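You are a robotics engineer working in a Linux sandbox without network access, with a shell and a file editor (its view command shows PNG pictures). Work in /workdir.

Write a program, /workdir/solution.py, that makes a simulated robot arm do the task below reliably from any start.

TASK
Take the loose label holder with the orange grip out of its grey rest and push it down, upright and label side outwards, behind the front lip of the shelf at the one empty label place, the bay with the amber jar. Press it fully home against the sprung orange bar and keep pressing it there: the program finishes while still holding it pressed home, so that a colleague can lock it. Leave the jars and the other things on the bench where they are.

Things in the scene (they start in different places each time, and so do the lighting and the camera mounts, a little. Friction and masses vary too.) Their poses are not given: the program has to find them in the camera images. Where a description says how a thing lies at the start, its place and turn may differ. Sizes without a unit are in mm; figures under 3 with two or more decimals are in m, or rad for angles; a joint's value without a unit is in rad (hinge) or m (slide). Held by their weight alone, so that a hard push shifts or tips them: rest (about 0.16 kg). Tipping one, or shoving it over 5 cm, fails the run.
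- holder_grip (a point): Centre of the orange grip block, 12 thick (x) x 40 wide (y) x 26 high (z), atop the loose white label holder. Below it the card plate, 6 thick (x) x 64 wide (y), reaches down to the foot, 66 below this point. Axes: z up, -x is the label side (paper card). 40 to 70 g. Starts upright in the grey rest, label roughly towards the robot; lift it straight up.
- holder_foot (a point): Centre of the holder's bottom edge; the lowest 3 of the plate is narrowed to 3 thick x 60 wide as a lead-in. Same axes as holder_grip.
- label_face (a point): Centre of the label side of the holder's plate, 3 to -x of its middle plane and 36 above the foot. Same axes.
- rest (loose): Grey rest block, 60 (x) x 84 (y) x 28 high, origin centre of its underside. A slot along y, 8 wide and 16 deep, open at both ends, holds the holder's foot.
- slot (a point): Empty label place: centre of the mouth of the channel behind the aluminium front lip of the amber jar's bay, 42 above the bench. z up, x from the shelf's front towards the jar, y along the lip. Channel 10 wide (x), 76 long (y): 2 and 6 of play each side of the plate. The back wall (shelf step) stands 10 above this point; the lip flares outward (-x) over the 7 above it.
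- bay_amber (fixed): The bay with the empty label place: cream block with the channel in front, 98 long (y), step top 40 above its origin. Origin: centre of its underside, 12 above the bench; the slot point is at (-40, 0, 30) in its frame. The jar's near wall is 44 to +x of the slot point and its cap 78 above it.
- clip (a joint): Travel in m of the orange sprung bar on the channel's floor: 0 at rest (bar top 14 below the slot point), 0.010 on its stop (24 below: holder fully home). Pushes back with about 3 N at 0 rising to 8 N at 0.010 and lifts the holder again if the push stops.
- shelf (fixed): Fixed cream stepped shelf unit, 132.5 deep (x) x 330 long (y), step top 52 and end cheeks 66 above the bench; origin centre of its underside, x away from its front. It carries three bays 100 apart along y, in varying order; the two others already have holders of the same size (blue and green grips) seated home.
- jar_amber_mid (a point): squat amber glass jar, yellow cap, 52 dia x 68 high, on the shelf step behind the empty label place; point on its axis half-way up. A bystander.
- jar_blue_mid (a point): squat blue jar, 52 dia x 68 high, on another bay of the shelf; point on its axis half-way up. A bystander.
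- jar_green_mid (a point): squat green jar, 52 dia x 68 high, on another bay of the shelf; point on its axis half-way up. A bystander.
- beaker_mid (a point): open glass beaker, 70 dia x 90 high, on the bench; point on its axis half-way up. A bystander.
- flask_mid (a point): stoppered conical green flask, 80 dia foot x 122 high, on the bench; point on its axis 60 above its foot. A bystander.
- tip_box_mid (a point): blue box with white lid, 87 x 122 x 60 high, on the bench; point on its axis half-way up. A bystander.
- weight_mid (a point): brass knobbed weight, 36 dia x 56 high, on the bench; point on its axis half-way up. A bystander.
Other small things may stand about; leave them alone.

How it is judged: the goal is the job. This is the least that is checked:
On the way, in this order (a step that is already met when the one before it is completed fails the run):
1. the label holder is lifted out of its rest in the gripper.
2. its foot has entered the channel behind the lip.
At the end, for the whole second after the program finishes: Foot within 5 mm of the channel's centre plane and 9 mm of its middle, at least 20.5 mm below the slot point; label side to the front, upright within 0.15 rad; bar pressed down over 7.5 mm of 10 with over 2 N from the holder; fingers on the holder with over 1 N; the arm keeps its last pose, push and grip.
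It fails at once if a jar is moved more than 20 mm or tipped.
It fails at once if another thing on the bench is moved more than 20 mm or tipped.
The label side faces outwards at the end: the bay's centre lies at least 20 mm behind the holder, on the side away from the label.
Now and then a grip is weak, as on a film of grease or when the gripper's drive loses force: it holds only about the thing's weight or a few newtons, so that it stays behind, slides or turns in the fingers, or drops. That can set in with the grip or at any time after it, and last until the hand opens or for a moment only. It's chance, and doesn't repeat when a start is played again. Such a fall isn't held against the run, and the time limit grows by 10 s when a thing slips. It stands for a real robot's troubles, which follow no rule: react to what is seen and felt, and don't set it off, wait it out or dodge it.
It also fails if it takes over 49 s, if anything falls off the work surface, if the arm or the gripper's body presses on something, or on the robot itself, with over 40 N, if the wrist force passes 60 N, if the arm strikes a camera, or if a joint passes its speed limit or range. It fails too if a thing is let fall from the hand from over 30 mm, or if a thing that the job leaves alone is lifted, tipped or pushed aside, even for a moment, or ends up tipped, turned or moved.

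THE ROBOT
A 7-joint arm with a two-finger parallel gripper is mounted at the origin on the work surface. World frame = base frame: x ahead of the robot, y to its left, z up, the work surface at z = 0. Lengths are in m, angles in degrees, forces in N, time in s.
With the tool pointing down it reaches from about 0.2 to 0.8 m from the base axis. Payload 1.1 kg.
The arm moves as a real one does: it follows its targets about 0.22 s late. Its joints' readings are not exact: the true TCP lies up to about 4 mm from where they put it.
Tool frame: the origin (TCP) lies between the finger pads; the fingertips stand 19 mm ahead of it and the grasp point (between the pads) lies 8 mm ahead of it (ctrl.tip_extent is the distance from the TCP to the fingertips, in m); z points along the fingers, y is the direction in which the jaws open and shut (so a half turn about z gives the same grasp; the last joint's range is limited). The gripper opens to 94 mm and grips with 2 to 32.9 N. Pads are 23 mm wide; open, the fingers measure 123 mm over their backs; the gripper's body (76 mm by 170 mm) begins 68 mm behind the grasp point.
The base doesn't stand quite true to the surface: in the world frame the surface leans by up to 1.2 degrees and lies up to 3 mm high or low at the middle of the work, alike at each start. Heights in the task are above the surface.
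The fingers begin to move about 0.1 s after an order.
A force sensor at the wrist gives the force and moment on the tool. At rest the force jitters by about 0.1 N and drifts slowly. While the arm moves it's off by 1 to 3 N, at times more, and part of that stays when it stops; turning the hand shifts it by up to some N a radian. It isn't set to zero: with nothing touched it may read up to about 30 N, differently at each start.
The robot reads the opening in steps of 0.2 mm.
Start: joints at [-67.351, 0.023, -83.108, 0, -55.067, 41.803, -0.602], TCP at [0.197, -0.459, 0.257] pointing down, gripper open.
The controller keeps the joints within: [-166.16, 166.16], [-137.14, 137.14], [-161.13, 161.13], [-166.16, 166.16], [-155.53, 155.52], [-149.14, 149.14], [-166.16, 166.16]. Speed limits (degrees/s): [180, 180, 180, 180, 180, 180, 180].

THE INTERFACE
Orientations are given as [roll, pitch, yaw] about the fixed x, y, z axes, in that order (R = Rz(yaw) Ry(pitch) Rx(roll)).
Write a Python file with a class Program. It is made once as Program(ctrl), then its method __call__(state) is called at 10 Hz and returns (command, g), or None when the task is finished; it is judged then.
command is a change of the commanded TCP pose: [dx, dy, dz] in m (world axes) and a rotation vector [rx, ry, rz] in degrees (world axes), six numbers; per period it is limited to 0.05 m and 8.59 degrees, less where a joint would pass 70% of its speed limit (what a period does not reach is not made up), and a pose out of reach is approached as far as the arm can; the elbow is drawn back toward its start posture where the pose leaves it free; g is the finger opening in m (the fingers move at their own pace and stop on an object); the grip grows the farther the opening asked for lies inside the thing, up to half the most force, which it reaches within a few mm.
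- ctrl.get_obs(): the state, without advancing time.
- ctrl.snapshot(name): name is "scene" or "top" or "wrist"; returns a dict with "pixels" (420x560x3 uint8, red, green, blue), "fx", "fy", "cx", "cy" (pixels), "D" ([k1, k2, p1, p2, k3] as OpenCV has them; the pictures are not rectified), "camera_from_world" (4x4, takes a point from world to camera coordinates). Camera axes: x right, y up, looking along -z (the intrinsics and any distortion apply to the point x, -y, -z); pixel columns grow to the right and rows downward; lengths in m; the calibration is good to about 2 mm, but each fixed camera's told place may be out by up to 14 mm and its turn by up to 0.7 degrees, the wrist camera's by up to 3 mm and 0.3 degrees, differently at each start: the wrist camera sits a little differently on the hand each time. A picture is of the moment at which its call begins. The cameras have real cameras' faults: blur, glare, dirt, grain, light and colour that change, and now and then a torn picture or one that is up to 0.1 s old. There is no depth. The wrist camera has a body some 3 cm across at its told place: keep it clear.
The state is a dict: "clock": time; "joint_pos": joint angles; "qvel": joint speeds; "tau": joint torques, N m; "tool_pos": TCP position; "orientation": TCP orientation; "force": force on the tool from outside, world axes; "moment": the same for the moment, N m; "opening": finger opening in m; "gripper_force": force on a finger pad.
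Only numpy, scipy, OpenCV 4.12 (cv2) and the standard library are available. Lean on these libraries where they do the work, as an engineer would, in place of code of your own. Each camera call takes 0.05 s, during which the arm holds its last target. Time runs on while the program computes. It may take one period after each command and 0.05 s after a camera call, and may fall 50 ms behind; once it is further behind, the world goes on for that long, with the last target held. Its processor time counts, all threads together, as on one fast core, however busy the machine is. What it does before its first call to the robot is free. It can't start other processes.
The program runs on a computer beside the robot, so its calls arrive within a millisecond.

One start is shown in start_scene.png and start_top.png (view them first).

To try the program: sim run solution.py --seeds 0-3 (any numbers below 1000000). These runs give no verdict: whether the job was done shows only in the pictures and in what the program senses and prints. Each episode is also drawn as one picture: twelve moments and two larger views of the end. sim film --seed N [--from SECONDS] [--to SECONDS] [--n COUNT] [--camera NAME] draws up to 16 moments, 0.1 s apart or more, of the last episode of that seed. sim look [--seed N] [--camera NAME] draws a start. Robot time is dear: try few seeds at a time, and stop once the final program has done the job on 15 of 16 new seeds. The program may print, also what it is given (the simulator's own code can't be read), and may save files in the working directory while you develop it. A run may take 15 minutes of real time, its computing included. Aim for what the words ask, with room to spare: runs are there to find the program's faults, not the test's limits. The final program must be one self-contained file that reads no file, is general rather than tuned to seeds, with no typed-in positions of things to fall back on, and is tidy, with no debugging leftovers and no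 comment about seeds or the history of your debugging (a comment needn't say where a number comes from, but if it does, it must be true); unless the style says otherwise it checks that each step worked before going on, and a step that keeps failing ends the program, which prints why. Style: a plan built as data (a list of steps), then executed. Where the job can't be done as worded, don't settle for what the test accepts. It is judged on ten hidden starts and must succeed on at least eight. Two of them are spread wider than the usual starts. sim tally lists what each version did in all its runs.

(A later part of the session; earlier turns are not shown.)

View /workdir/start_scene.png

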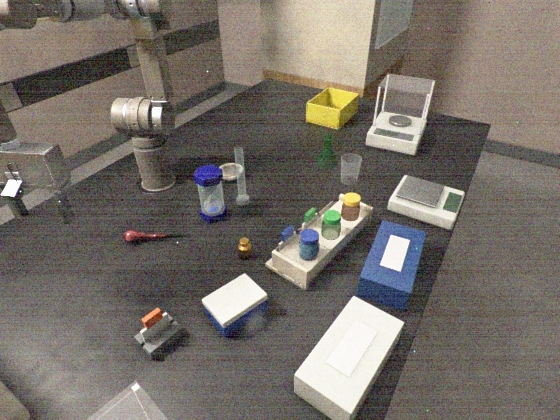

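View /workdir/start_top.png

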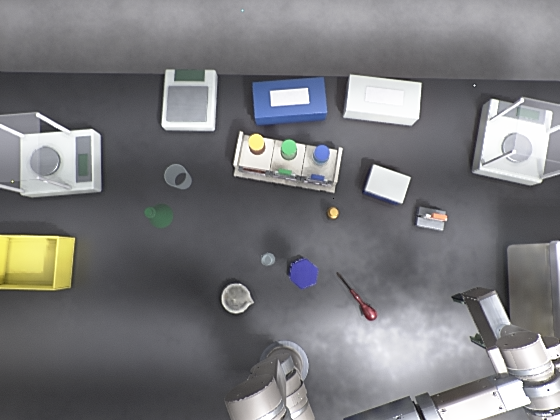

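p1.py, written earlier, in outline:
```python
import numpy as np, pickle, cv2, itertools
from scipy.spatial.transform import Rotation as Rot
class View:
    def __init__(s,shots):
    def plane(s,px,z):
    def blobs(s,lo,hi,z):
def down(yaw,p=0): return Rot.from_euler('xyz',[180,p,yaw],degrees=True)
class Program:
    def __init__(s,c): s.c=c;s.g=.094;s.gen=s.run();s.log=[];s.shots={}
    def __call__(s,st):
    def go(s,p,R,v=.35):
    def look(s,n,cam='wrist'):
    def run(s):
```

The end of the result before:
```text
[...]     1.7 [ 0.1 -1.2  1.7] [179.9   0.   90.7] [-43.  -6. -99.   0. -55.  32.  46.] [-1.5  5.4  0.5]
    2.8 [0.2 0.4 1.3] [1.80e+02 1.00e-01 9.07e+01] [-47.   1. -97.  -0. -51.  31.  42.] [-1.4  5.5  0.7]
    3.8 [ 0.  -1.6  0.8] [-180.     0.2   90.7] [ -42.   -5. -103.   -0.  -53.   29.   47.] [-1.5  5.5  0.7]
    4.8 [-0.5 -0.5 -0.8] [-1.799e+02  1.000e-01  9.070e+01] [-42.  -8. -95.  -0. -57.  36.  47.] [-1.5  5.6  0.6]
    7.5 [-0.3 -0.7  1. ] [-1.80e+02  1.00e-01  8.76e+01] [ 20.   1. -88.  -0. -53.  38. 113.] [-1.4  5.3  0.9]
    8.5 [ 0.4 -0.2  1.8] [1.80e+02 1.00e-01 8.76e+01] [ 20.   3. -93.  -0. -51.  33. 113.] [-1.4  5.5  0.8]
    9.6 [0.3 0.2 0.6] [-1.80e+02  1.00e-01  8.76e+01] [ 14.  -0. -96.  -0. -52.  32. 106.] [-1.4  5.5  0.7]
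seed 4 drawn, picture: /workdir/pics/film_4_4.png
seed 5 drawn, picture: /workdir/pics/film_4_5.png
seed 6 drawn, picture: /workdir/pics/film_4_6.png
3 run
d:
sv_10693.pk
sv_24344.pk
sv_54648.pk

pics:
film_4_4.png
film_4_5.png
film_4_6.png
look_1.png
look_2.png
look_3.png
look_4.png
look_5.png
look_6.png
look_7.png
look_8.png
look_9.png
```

```bash
cd /workdir; cat > mont.py <<'E'
import pickle,cv2,numpy as np,glob
for pre in 'hs':
  rows=[]
  for f in ['54648','10693','24344']:
    log,sh=pickle.load(open(f'd/sv_{f}.pk','rb'))
    rows.append(np.hstack([np.median([x['pixels'] for x in sh[pre+str(i)][0]],0).astype(np.uint8)[...,::-1] for i in range(3)]))
  cv2.imwrite(pre+'.png',np.vstack(rows))
E
python3 mont.py
```

View /workdir/h.png

View /workdir/s.png

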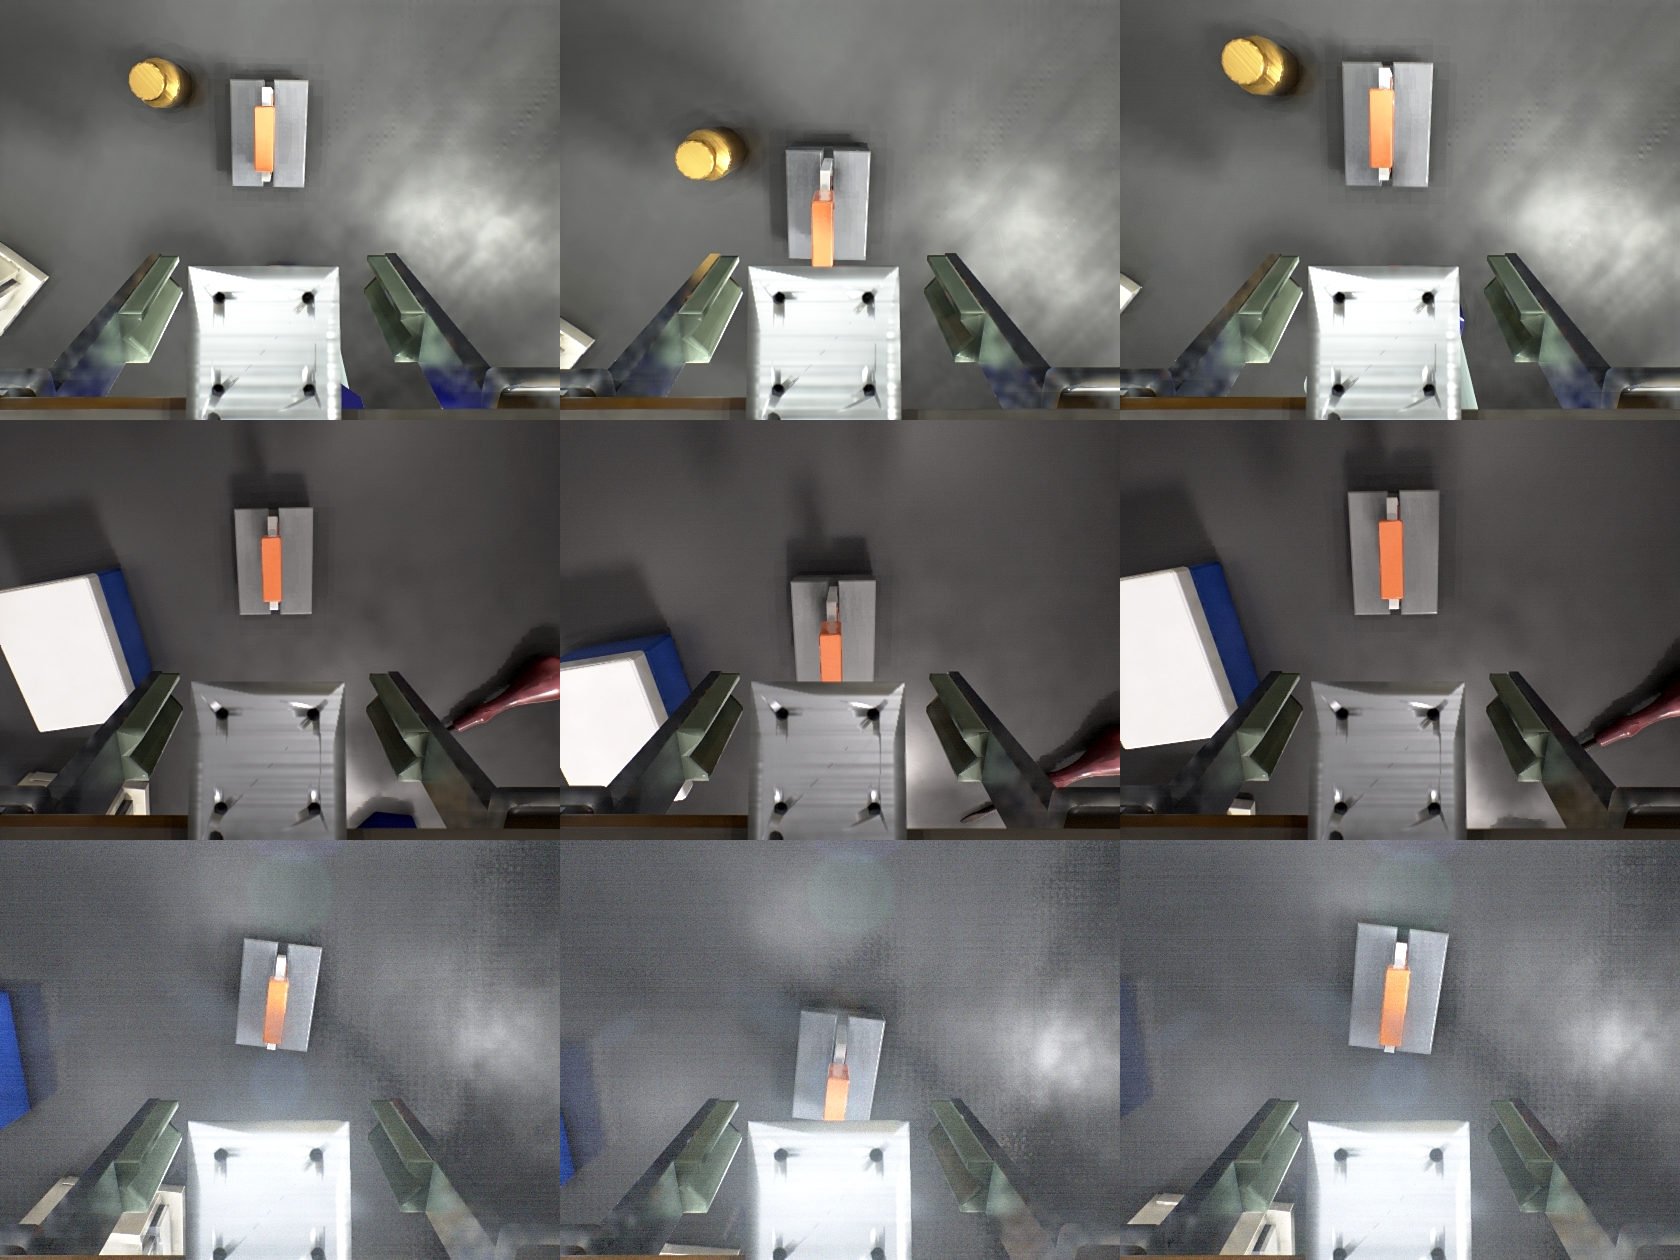

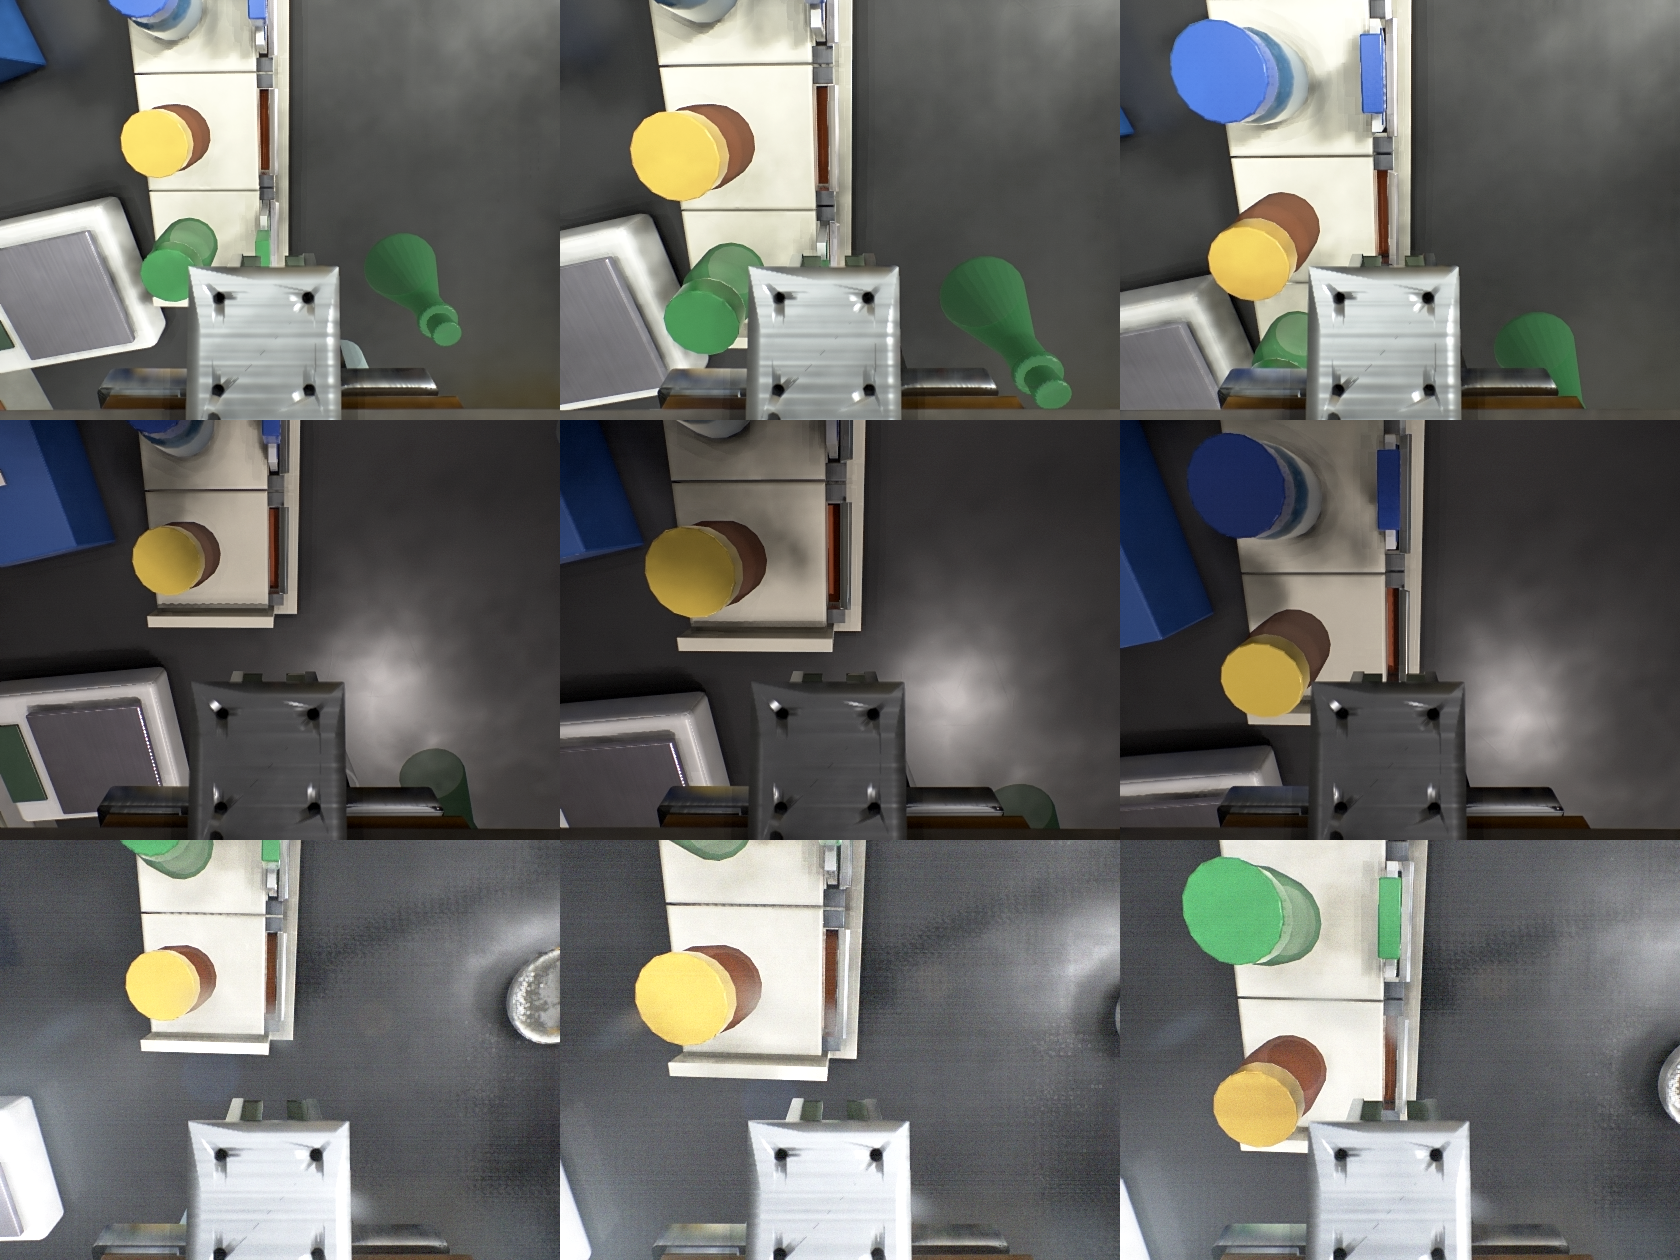

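```bash
cd /workdir; cat > a1.py <<'E'
from p1 import *
np.set_printoptions(precision=2,suppress=True)
def proj(v,P): return cv2.projectPoints(np.array(P,float).reshape(-1,3),cv2.Rodrigues(v.R)[0],v.t,v.K,v.D)[0][:,0]
rows=[]
for f in ['54648','10693','24344']:
    log,sh=pickle.load(open(f'd/sv_{f}.pk','rb'));row=[]
    for n in ['h0','h2','s0','s1']:
        v=View(sh[n][0]);st=sh[n][1];R=Rot.from_euler('xyz',st['orientation'],degrees=True)
        print(n,R.inv().apply(v.eye-st['tool_pos'])*1e3,(R.inv()*Rot.from_matrix(v.R.T)).as_euler('xyz',degrees=True))
        if n[0]=='h': print([(b[0]*1e3,np.array(b[1:])*[1e3,1e3,1]) for b in v.blobs(3,24,.091) if b[1]>.03])
        if n=='s1':
            c=st['tool_pos']+R.apply([-.06,0,0]);c[2]=.052
            a,b=np.meshgrid(np.arange(-100,50,.25),np.arange(-75,75,.25))
            P=c+R.apply(np.c_[b.ravel(),-a.ravel(),0*a.ravel()]*1e-3)
            m=proj(v,P).reshape(*a.shape,2).astype(np.float32)
            row.append(cv2.remap(v.rgb,m,None,cv2.INTER_CUBIC))
            im=cv2.resize(v.rgb[220:295,210:330],None,fx=8,fy=8,interpolation=cv2.INTER_CUBIC)
            o=st['opening']/2
            for p in proj(v,st['tool_pos']+R.apply([[-.0115,o,.019],[-.0115,-o,.019]])):
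                cv2.circle(im,tuple(((p+.5-[210,220])*8).astype(int).tolist()),4,(255,0,0),-1)
            row.append(im)
    rows.append(np.hstack(row))
cv2.imwrite('m.png',np.vstack(rows)[...,::-1])
E
python3 a1.py
```

View /workdir/m.png

```text
h0 [ -85.33   -3.19 -133.76] [-17.77  -0.09 -90.02]
[(array([ 403.81, -189.73]), array([46.77, 13.53, 29.78])), (array([ 475.32, -182.7 ]), array([ 30.13,  25.81, -59.46]))]
h2 [ -85.48   -3.13 -133.65] [-17.77  -0.08 -90.01]
[(array([ 403.19, -188.86]), array([46.42, 13.27, 29.57]))]
s0 [ -85.41   -3.18 -133.76] [-17.78  -0.08 -90.02]
s1 [ -85.31   -3.11 -133.73] [-17.77  -0.08 -90.02]
h0 [ -85.4    -3.26 -133.78] [-17.77  -0.09 -90.02]
[(array([ 414.44, -377.33]), array([42.85, 13.11, -1.01]))]
h2 [ -85.38   -3.08 -133.63] [-17.77  -0.08 -90.02]
[(array([ 414.04, -377.27]), array([41.83, 13.03, -0.9 ]))]
s0 [ -85.38   -3.16 -133.69] [-17.77  -0.08 -90.02]
s1 [ -85.31   -3.1  -133.73] [-17.77  -0.08 -90.02]
h0 [ -85.64   -3.24 -133.87] [-17.77  -0.08 -90.02]
[(array([ 334.73, -348.92]), array([45.29, 13.45, -5.27]))]
h2 [ -85.42   -3.1  -133.64] [-17.77  -0.08 -90.02]
[(array([ 334.6 , -349.18]), array([46.22, 13.47, -6.12]))]
s0 [ -85.42   -3.22 -133.7 ] [-17.77  -0.08 -90.02]
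s1 [ -85.31   -3.1  -133.78] [-17.78  -0.09 -90.02]
```

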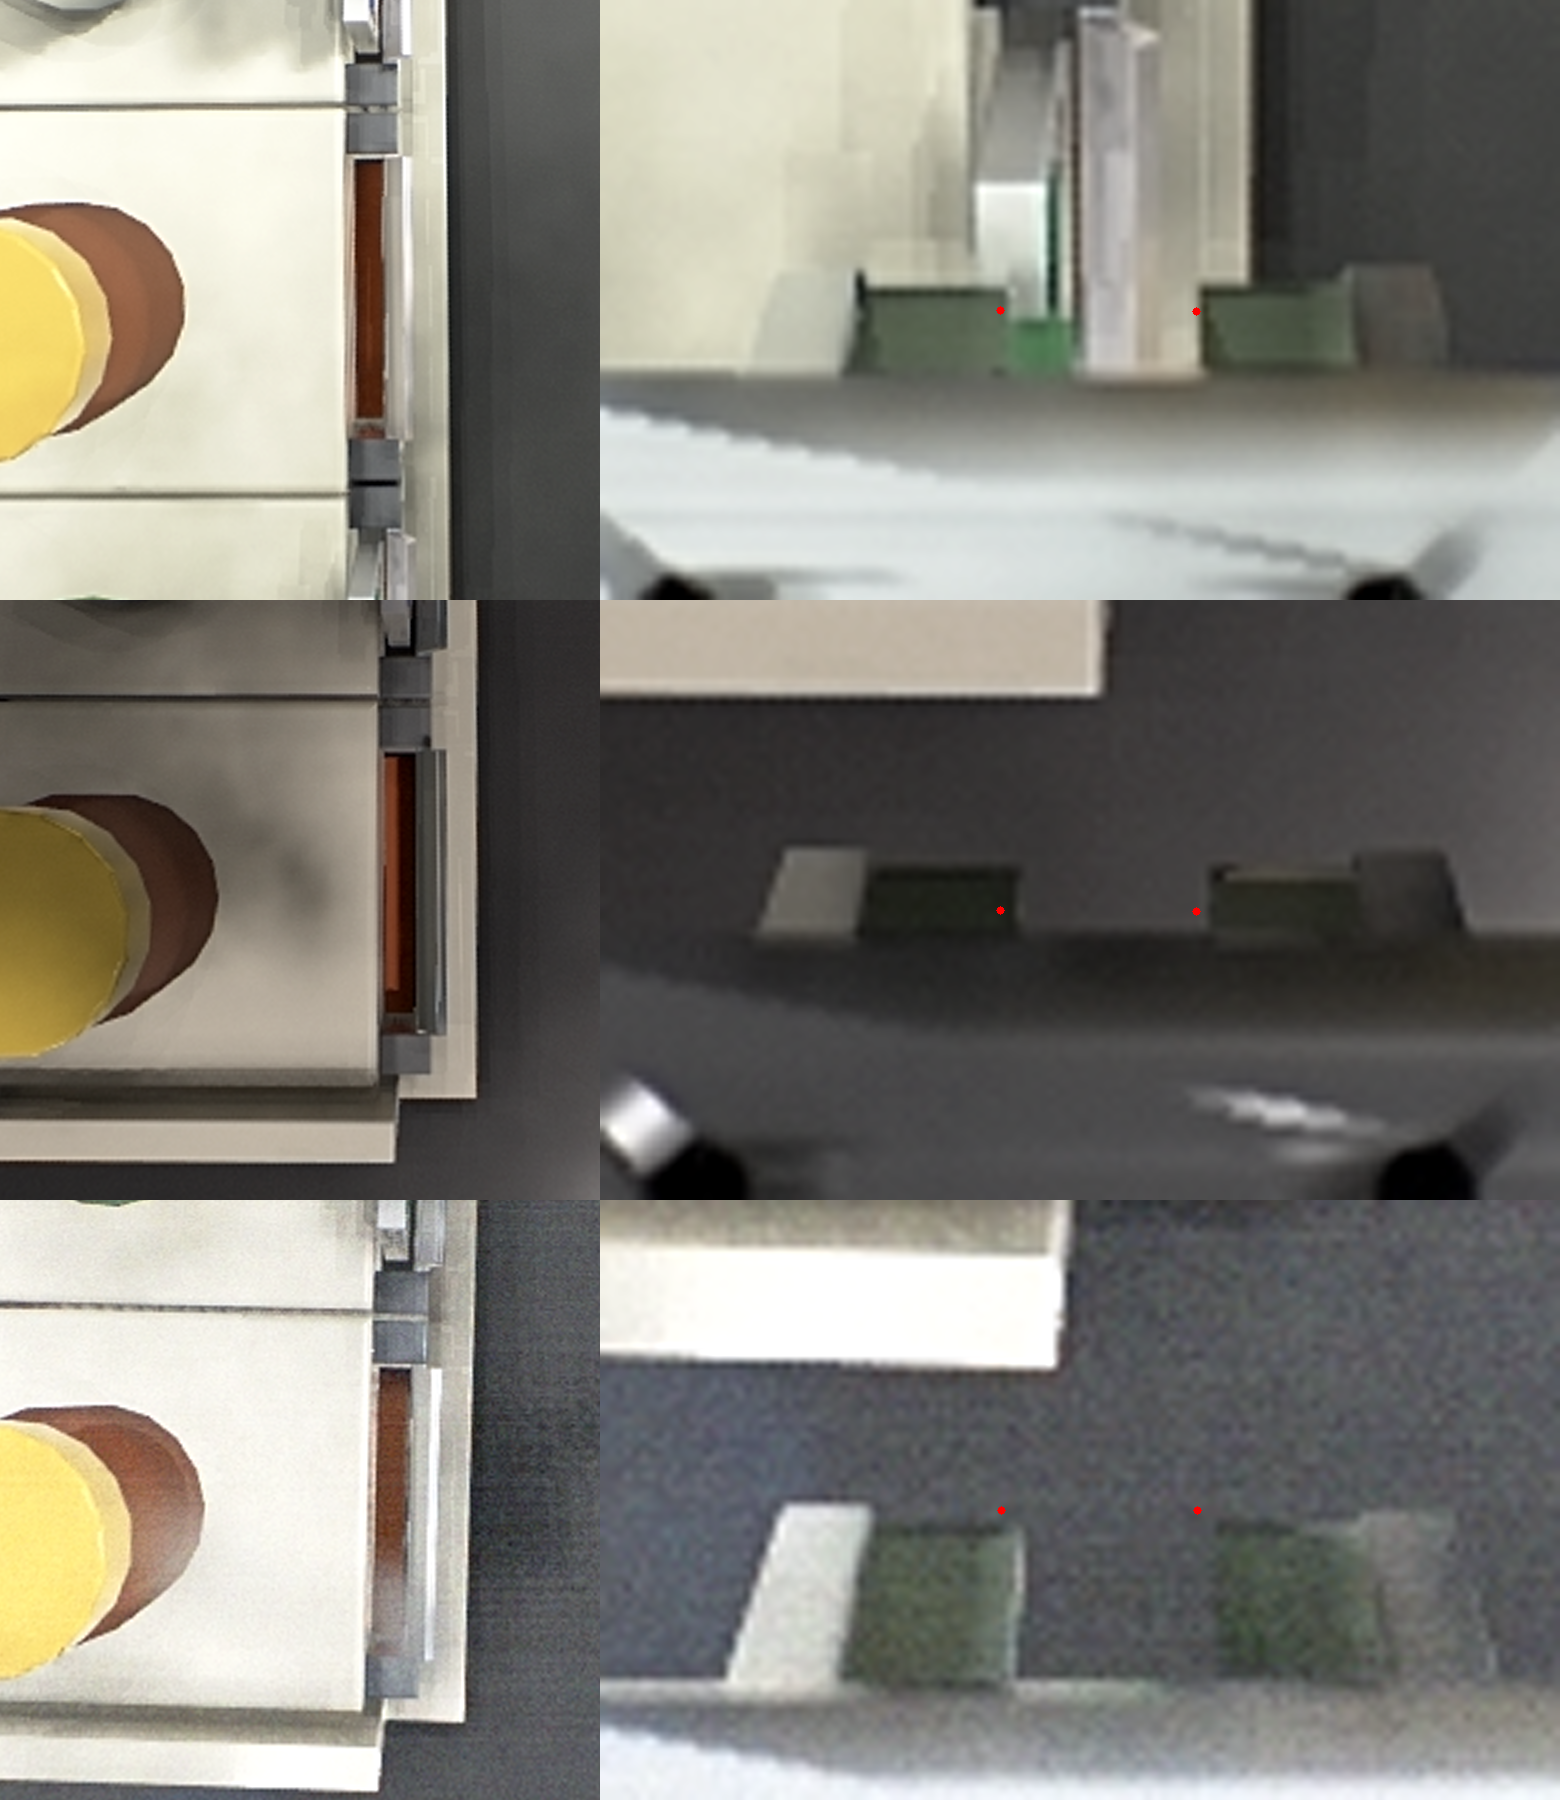

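```bash
cd /workdir; cat > solution.py <<'E'
"""Move the orange label holder from its rest into the amber jar's bay and keep it pressed home.

The top camera gives rough places, the wrist camera fits edge models for the exact ones, and the
wrist force guides the insertion. The jaws close across the grip's thickness, which squares the
plate to the hand and lets the wrist camera look along the channel and watch the grip for slips.
The job itself is the list PLAN at the end of the file. Units: m, degrees, N, s.
"""
import itertools
from collections import namedtuple

import cv2
import numpy as np
from scipy.ndimage import map_coordinates
from scipy.optimize import least_squares
from scipy.spatial.transform import Rotation

cv2.setNumThreads(1)

# The things, from the task's description.
GRIP_SIZE = np.array([0.012, 0.040, 0.026])
GRIP_TO_FOOT = 0.066
GRIP_HEIGHT_IN_REST = 0.078
SLOT_HEIGHT = 0.042
STEP_ABOVE_SLOT = 0.010
BAR_DEPTH = 0.014
HOME_DEPTH = 0.024
CHANNEL_HALF_WIDTH = 0.005
CHANNEL_HALF_LENGTH = 0.038
BAY_HALF_LENGTH = 0.049
BAY_PITCH = 0.100
SLOT_TO_JAR = 0.070
CAP_HEIGHT = 0.120

# The hand and how it moves.
OPEN = 0.060
SHUT = 0.0
GRASP_DEPTH = 0.006         # the grip's centre is held this far ahead of the TCP
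TRAVEL_HEIGHT = 0.215
PERIOD = 0.1
PRESS_FORCE = 12.0          # the bar's spring gives 8 N on its stop

# OpenCV hue ranges.
ORANGE, GLARING_ORANGE = (2, 16), (2, 26)
YELLOW, GREEN, BLUE = (17, 36), (48, 88), (98, 122)

UP = np.array([0.0, 0.0, 1.0])


class StepFailed(Exception):
    """A step's check did not pass."""


class Slipped(StepFailed):
    """The holder has moved in the fingers."""


class Lost(StepFailed):
    """The holder is not in the fingers."""


class Frame(namedtuple("Frame", "origin yaw")):
    """The pose of an upright thing."""

    @property
    def rotation(self):
        return Rotation.from_euler("z", self.yaw, degrees=True)

    @property
    def hand(self):
        """The tool pointing down, jaws along this frame's x, camera on its -y side."""
        return Rotation.from_euler("xyz", [180, 0, self.yaw + 90], degrees=True)

    def at(self, points):
        return self.origin + self.rotation.apply(points)


# ---------------------------------------------------------------- seeing

Blob = namedtuple("Blob", "centre length width heading")
Edge = namedtuple("Edge", "start end outward layer")  # the layer's value falls towards outward


class View:
    """The median of some pictures from one place, with the camera's geometry."""

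    def __init__(self, shots):
        shot = shots[len(shots) // 2]
        rgb = np.sort([s["pixels"] for s in shots], axis=0)[len(shots) // 2]
        rgb = cv2.GaussianBlur(rgb, (0, 0), 0.8)
        red, green, blue = cv2.split(rgb.astype(np.float32))
        self.hsv = cv2.cvtColor(rgb, cv2.COLOR_RGB2HSV)
        self.layers = {"light": np.log(green + 60), "orange": (red - blue) / (red + 30)}
        self.matrix = np.array([[shot["fx"], 0, shot["cx"]], [0, shot["fy"], shot["cy"]], [0, 0, 1]])
        self.distortion = np.asarray(shot["D"], float)
        pose = np.diag([1.0, -1.0, -1.0, 1.0]) @ shot["camera_from_world"]
        self.axes = pose[:3, :3]
        self.eye = -self.axes.T @ pose[:3, 3]

    def project(self, points):
        local = (np.reshape(points, (-1, 3)) - self.eye) @ self.axes.T
        return cv2.projectPoints(local, np.zeros(3), np.zeros(3), self.matrix, self.distortion)[0][:, 0]

    def rays(self, pixels):
        flat = cv2.undistortPoints(np.array(pixels, float).reshape(-1, 1, 2), self.matrix, self.distortion)
        return np.c_[flat[:, 0], np.ones(len(flat))] @ self.axes

    def on_level(self, pixels, height):
        rays = self.rays(pixels)
        return self.eye + rays * (height - self.eye[2]) / rays[:, 2:]

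    def sample(self, layer, pixels):
        return map_coordinates(self.layers[layer], [pixels[..., 1], pixels[..., 0]], order=1, mode="nearest")

    def blobs(self, hues, height):
        """Patches of one colour as rectangles on a level plane, cut out at several saturations."""
        found = []
        for saturation in (45, 70, 100):
            mask = cv2.inRange(self.hsv, (hues[0], saturation, 70), (hues[1], 255, 255))
            mask = cv2.morphologyEx(mask, cv2.MORPH_OPEN, np.ones((3, 3), np.uint8))
            for outline in cv2.findContours(mask, cv2.RETR_EXTERNAL, cv2.CHAIN_APPROX_SIMPLE)[0]:
                if cv2.contourArea(outline) < 20:
                    continue
                flat = self.on_level(outline, height)[:, :2].astype(np.float32)
                centre, (length, width), heading = cv2.minAreaRect(flat)
                if length < width:
                    length, width, heading = width, length, heading + 90
                found.append(Blob(np.r_[centre, height], length, width, heading % 180))
        return found


def find_edge(view, edge, frame, reach):
    """Search across a model edge; returns model points, their pixels and the normals in the picture."""
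    count = int(np.clip(np.linalg.norm(np.subtract(edge.end, edge.start)) / 0.003, 7, 30))
    points = np.linspace(edge.start, edge.end, count + 2)[1:-1]
    pixels = view.project(frame.at(points))
    along = pixels[-1] - pixels[0]
    normal = np.array([along[1], -along[0]]) / np.linalg.norm(along)
    beyond = view.project(frame.at(points[0] + 0.001 * np.asarray(edge.outward)))[0]
    normal *= np.sign(normal @ (beyond - pixels[0]))
    lines = pixels[:, None] + np.arange(-reach, reach + 0.1, 0.2)[:, None] * normal
    fall = view.sample(edge.layer, lines - normal) - view.sample(edge.layer, lines + normal)
    best = fall.argmax(axis=1)
    seen = (fall.max(axis=1) > 0.05) & (best > 0) & (best < fall.shape[1] - 1)
    return points[seen], lines[np.arange(count), best][seen], np.tile(normal, (seen.sum(), 1)), count


def fit_model(views, edges_of, guess):
    """Fit an edge model's place and yaw to the views; also returns the share of it that was matched."""
    frame = guess
    for reach in (10, 5, 3):
        matches, total = [], 0
        for view in views:
            *parts, counts = zip(*(find_edge(view, e, frame, reach) for e in edges_of(view, frame)))
            matches.append((view, *map(np.concatenate, parts)))
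            total += sum(counts)

        def misfit(pose):
            trial = Frame(pose[:3], pose[3])
            gaps = [((view.project(trial.at(points)) - pixels) * normals).sum(axis=1)
                    for view, points, pixels, normals in matches if len(points)]
            return np.concatenate(gaps + [[(pose[2] - guess.origin[2]) / 0.01]])

        fit = least_squares(misfit, np.r_[frame.origin, frame.yaw], x_scale=[1e-3, 1e-3, 1e-3, 1],
                            loss="soft_l1", f_scale=0.5, ftol=1e-4, max_nfev=20)
        frame = Frame(fit.x[:3], fit.x[3])
    return frame, np.sum(np.abs(fit.fun[:-1]) < 1.5) / total


def grip_edges(view, frame):
    """The outline of the orange block as this view sees it."""
    corners = np.array(list(itertools.product((-0.5, 0.5), repeat=3))) * GRIP_SIZE
    pixels = view.project(frame.at(corners)).astype(np.float32)
    hull = cv2.convexHull(pixels, returnPoints=False).ravel()
    return [Edge(corners[a], corners[b], (corners[a] + corners[b]) / GRIP_SIZE, "orange")
            for a, b in zip(hull, np.roll(hull, 1)) if np.linalg.norm(pixels[a] - pixels[b]) > 10]


def slot_edges(view, frame):
    """The front edge of the step, the bay's two side seams and the ends of the orange channel."""
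    x, y, z = CHANNEL_HALF_WIDTH, BAY_HALF_LENGTH, STEP_ABOVE_SLOT
    edges = [Edge((x, -y, z), (x, y, z), (-1, 0, 0), "light")]
    for side in (-1, 1):
        end = side * CHANNEL_HALF_LENGTH
        edges.append(Edge((x, side * y, z), (x + 0.04, side * y, z), (0, side, 0), "light"))
        edges.append(Edge((-0.004, end, -BAR_DEPTH), (0.003, end, -BAR_DEPTH), (0, side, 0), "orange"))
    return edges


def rough_slot(view):
    """The slot from the row of three jar caps in the top view."""
    caps = [[b.centre for b in view.blobs(hues, CAP_HEIGHT) if b.width > 0.03 and b.length < 0.075]
            for hues in (YELLOW, GREEN, BLUE)]

    def misfit(row):
        gaps = sorted(np.linalg.norm(a - b) for a, b in itertools.combinations(row, 2))
        return np.abs(gaps - BAY_PITCH * np.array([1, 1, 2])).sum()

    rows = [row for row in itertools.product(*caps) if misfit(row) < 0.03]
    if not rows:
        raise StepFailed("the row of three jars is not in sight")
    row = np.median(rows, axis=0)
    along = np.linalg.svd(row - row.mean(axis=0))[2][0]
    return slot_before(row[0], np.degrees(np.arctan2(along[1], along[0])) % 180 - 90)


def slot_before(cap, yaw):
    return Frame(Frame(cap, yaw).at([-SLOT_TO_JAR, 0, SLOT_HEIGHT - CAP_HEIGHT]), yaw)


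def rough_grip(blobs):
    """The blob most like the top of the upright grip, label towards the robot."""
    blobs = [b for b in blobs if 0.028 < b.length < 0.062 and b.width < min(0.026, 0.6 * b.length)]
    if not blobs:
        raise StepFailed("no upright orange grip is in sight")
    best = min(blobs, key=lambda b: abs(b.length - GRIP_SIZE[1]) + abs(b.width - GRIP_SIZE[0]))
    return Frame(best.centre, best.heading - 90)


def grip_mark(view, tcp, hand):
    """Pixel at the middle of the held grip's lower end edge, or None if it does not show."""
    ends = tcp + hand.apply([[-GRIP_SIZE[1] / 2, 0, 0.065], [-GRIP_SIZE[1] / 2, 0, 0.0]])
    (column, top), (_, bottom) = view.project(ends).round().astype(int)
    left = column - 25
    patch = view.layers["orange"][top:bottom + 8, left:column + 26]
    patch = cv2.resize(patch, None, fx=4, fy=4, interpolation=cv2.INTER_LINEAR)
    return patch


# ---------------------------------------------------------------- moving

class Arm:
    """Motions as generators that yield one command per period."""

    def __init__(self, ctrl):
        self.ctrl = ctrl
        self.state = ctrl.get_obs()
        self.target = self.position
        self.turn = self.orientation
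        self.jaws = OPEN

    @property
    def position(self):
        return np.array(self.state["tool_pos"])

    @property
    def orientation(self):
        return Rotation.from_euler("xyz", self.state["orientation"], degrees=True)

    def command(self, target, turn=None):
        turn = self.turn if turn is None else turn
        change = np.r_[target - self.target, (turn * self.turn.inv()).as_rotvec(degrees=True)]
        self.target, self.turn = np.array(target), turn
        self.state = yield change, self.jaws

    def wait(self, periods):
        for _ in range(periods):
            yield from self.command(self.target)

    def move(self, goal, turn=None, speed=0.35, settle=4):
        """A straight move with a smooth start and stop; speed is its peak."""
        start, start_turn = self.target, self.turn
        swing = np.zeros(3) if turn is None else (turn * start_turn.inv()).as_rotvec()
        duration = 1.5 * max(np.linalg.norm(goal - start) / speed, np.linalg.norm(swing) / np.radians(65))
        for u in np.linspace(0, 1, max(4, int(np.ceil(duration / PERIOD))) + 1)[1:]:
            s = u * u * (3 - 2 * u)
            yield from self.command(start + s * (goal - start), Rotation.from_rotvec(s * swing) * start_turn)
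        yield from self.wait(settle)

    def set_jaws(self, opening):
        self.jaws = opening
        yield from self.wait(3)
        for _ in range(20):
            before = self.state["opening"]
            yield from self.wait(1)
            if abs(self.state["opening"] - before) < 0.0003:
                return

    def mean_force(self, periods=3):
        readings = []
        for _ in range(periods):
            yield from self.wait(1)
            readings.append(self.state["force"])
        return np.mean(readings, axis=0)

    def look(self, camera="wrist", shots=3):
        return View([self.ctrl.snapshot(camera) for _ in range(shots)])
E
cat > a2.py <<'E'
from solution import *
import pickle,time
np.set_printoptions(precision=1,suppress=True)
for f in ['54648','10693','24344']:
    log,sh=pickle.load(open(f'd/sv_{f}.pk','rb'));t=time.time();V={n:View(sh[n][0]) for n in sh};print((time.time()-t)/len(V))
    s=rough_slot(V['top']);print('top',s.origin*1e3,s.yaw, rough_grip(V['top'].blobs(ORANGE,.085)))
    g=rough_grip(V['h0'].blobs(GLARING_ORANGE,.091));g=Frame(g.origin-.013*UP,g.yaw)
    for ns in (['h0'],['h2'],['h0','h2'],['h0','h1','h2']):
        t=time.time();F,q=fit_model([V[n] for n in ns],grip_edges,g);print(ns,F.origin*1e3,round(F.yaw,2),round(q,2),round(time.time()-t,3))
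    b=[b for b in V['s0'].blobs(YELLOW,.12) if b.width>.035 and b.length<.07];print([(x.centre*1e3,round(x.length,4),round(x.width,4)) for x in b])
    g=slot_before(np.median([x.centre for x in b],0),s.yaw);print(g.origin*1e3)
    for ns in (['s0'],['s1'],['s2'],['s0','s1'],['s0','s1','s2']):
        t=time.time();F,q=fit_model([V[n] for n in ns],slot_edges,g);print(ns,F.origin*1e3,round(F.yaw,2),round(q,2),round(time.time()-t,3))
E
python3 a2.py
```

```text
0.01497756110297309
top [569.6 210.8  42. ] -12.479371697752299 Frame(origin=array([ 0.4, -0.2,  0.1]), yaw=26.599882125854492)
['h0'] [ 403.  -188.1   81.2] 30.06 1.0 0.012
['h2'] [ 402.9 -188.1   80.7] 30.39 0.98 0.011
['h0', 'h2'] [ 402.9 -188.1   80.8] 30.2 0.98 0.017
['h0', 'h1', 'h2'] [ 402.9 -188.1   79.8] 30.56 0.96 0.021
[(array([642.6, 196.4, 120. ]), 0.0495, 0.0456), (array([642.7, 196.5, 120. ]), 0.0484, 0.0452), (array([643.2, 196.4, 120. ]), 0.0468, 0.0438)]
[574.3 211.6  42. ]
['s0'] [574.4 211.5  35.6] -12.38 0.69 0.011
['s1'] [574.  211.5  35.4] -12.42 0.69 0.01
['s2'] [572.2 209.5  55. ] -12.45 0.63 0.011
['s0', 's1'] [574.1 211.5  35.3] -12.39 0.68 0.017
['s0', 's1', 's2'] [574.  211.5  35.4] -12.3 0.62 0.022
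0.015169488059149848
top [607.1 126.2  42. ] -5.853399411875984 Frame(origin=array([ 0.4, -0.4,  0.1]), yaw=-1.2229537963867188)
['h0'] [ 414.3 -376.9   79.5] -0.6 1.0 0.009
['h2'] [ 414.2 -377.9   83.9] -0.19 0.98 0.008
['h0', 'h2'] [ 414.2 -377.8   83.6] -0.28 0.96 0.014
['h0', 'h1', 'h2'] [ 414.4 -377.9   83.1] 0.14 0.86 0.02
[(array([677.1, 119.5, 120. ]), 0.0477, 0.0469), (array([677.2, 119.5, 120. ]), 0.0482, 0.0453), (array([677.8, 119.3, 120. ]), 0.0468, 0.0449)]
[607.5 126.6  42. ]
['s0'] [609.1 128.2  37.4] -7.14 0.9 0.011
['s1'] [606.5 130.4  38.1] -11.31 0.61 0.013
['s2'] [609.3 126.4  52.2] -6.99 0.66 0.013
['s0', 's1'] [609.3 128.1  37. ] -6.95 0.85 0.016
['s0', 's1', 's2'] [609.6 127.9  36.5] -6.57 0.74 0.024
0.015299611621432833
top [467.2 120.6  42. ] -3.2742069981877364 Frame(origin=array([ 0.1, -0.8,  0.1]), yaw=-78.6760482788086)
['h0'] [ 335.1 -345.2   74.3] -6.72 0.82 0.009
['h2'] [ 334.9 -346.9   80.5] -6.18 0.88 0.009
['h0', 'h2'] [ 335.  -346.7   79.7] -6.22 0.82 0.013
['h0', 'h1', 'h2'] [ 335.  -347.1   81.9] -6.18 0.77 0.019
[(array([539.1, 117.1, 120. ]), 0.0501, 0.0456), (array([539. , 117.1, 120. ]), 0.0503, 0.0453), (array([540.4, 116.8, 120. ]), 0.0452, 0.0439)]
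[469.2 121.1  42. ]
['s0'] [468.2 122.4  42. ] -4.92 0.81 0.009
['s1'] [467.5 122.   43.5] -4.86 0.71 0.01
['s2'] [468.5 123.5  30.6] -2.96 0.67 0.01
['s0', 's1'] [467.9 122.3  43. ] -5.16 0.78 0.016
['s0', 's1', 's2'] [467.9 122.   42.4] -4.4 0.67 0.021
```

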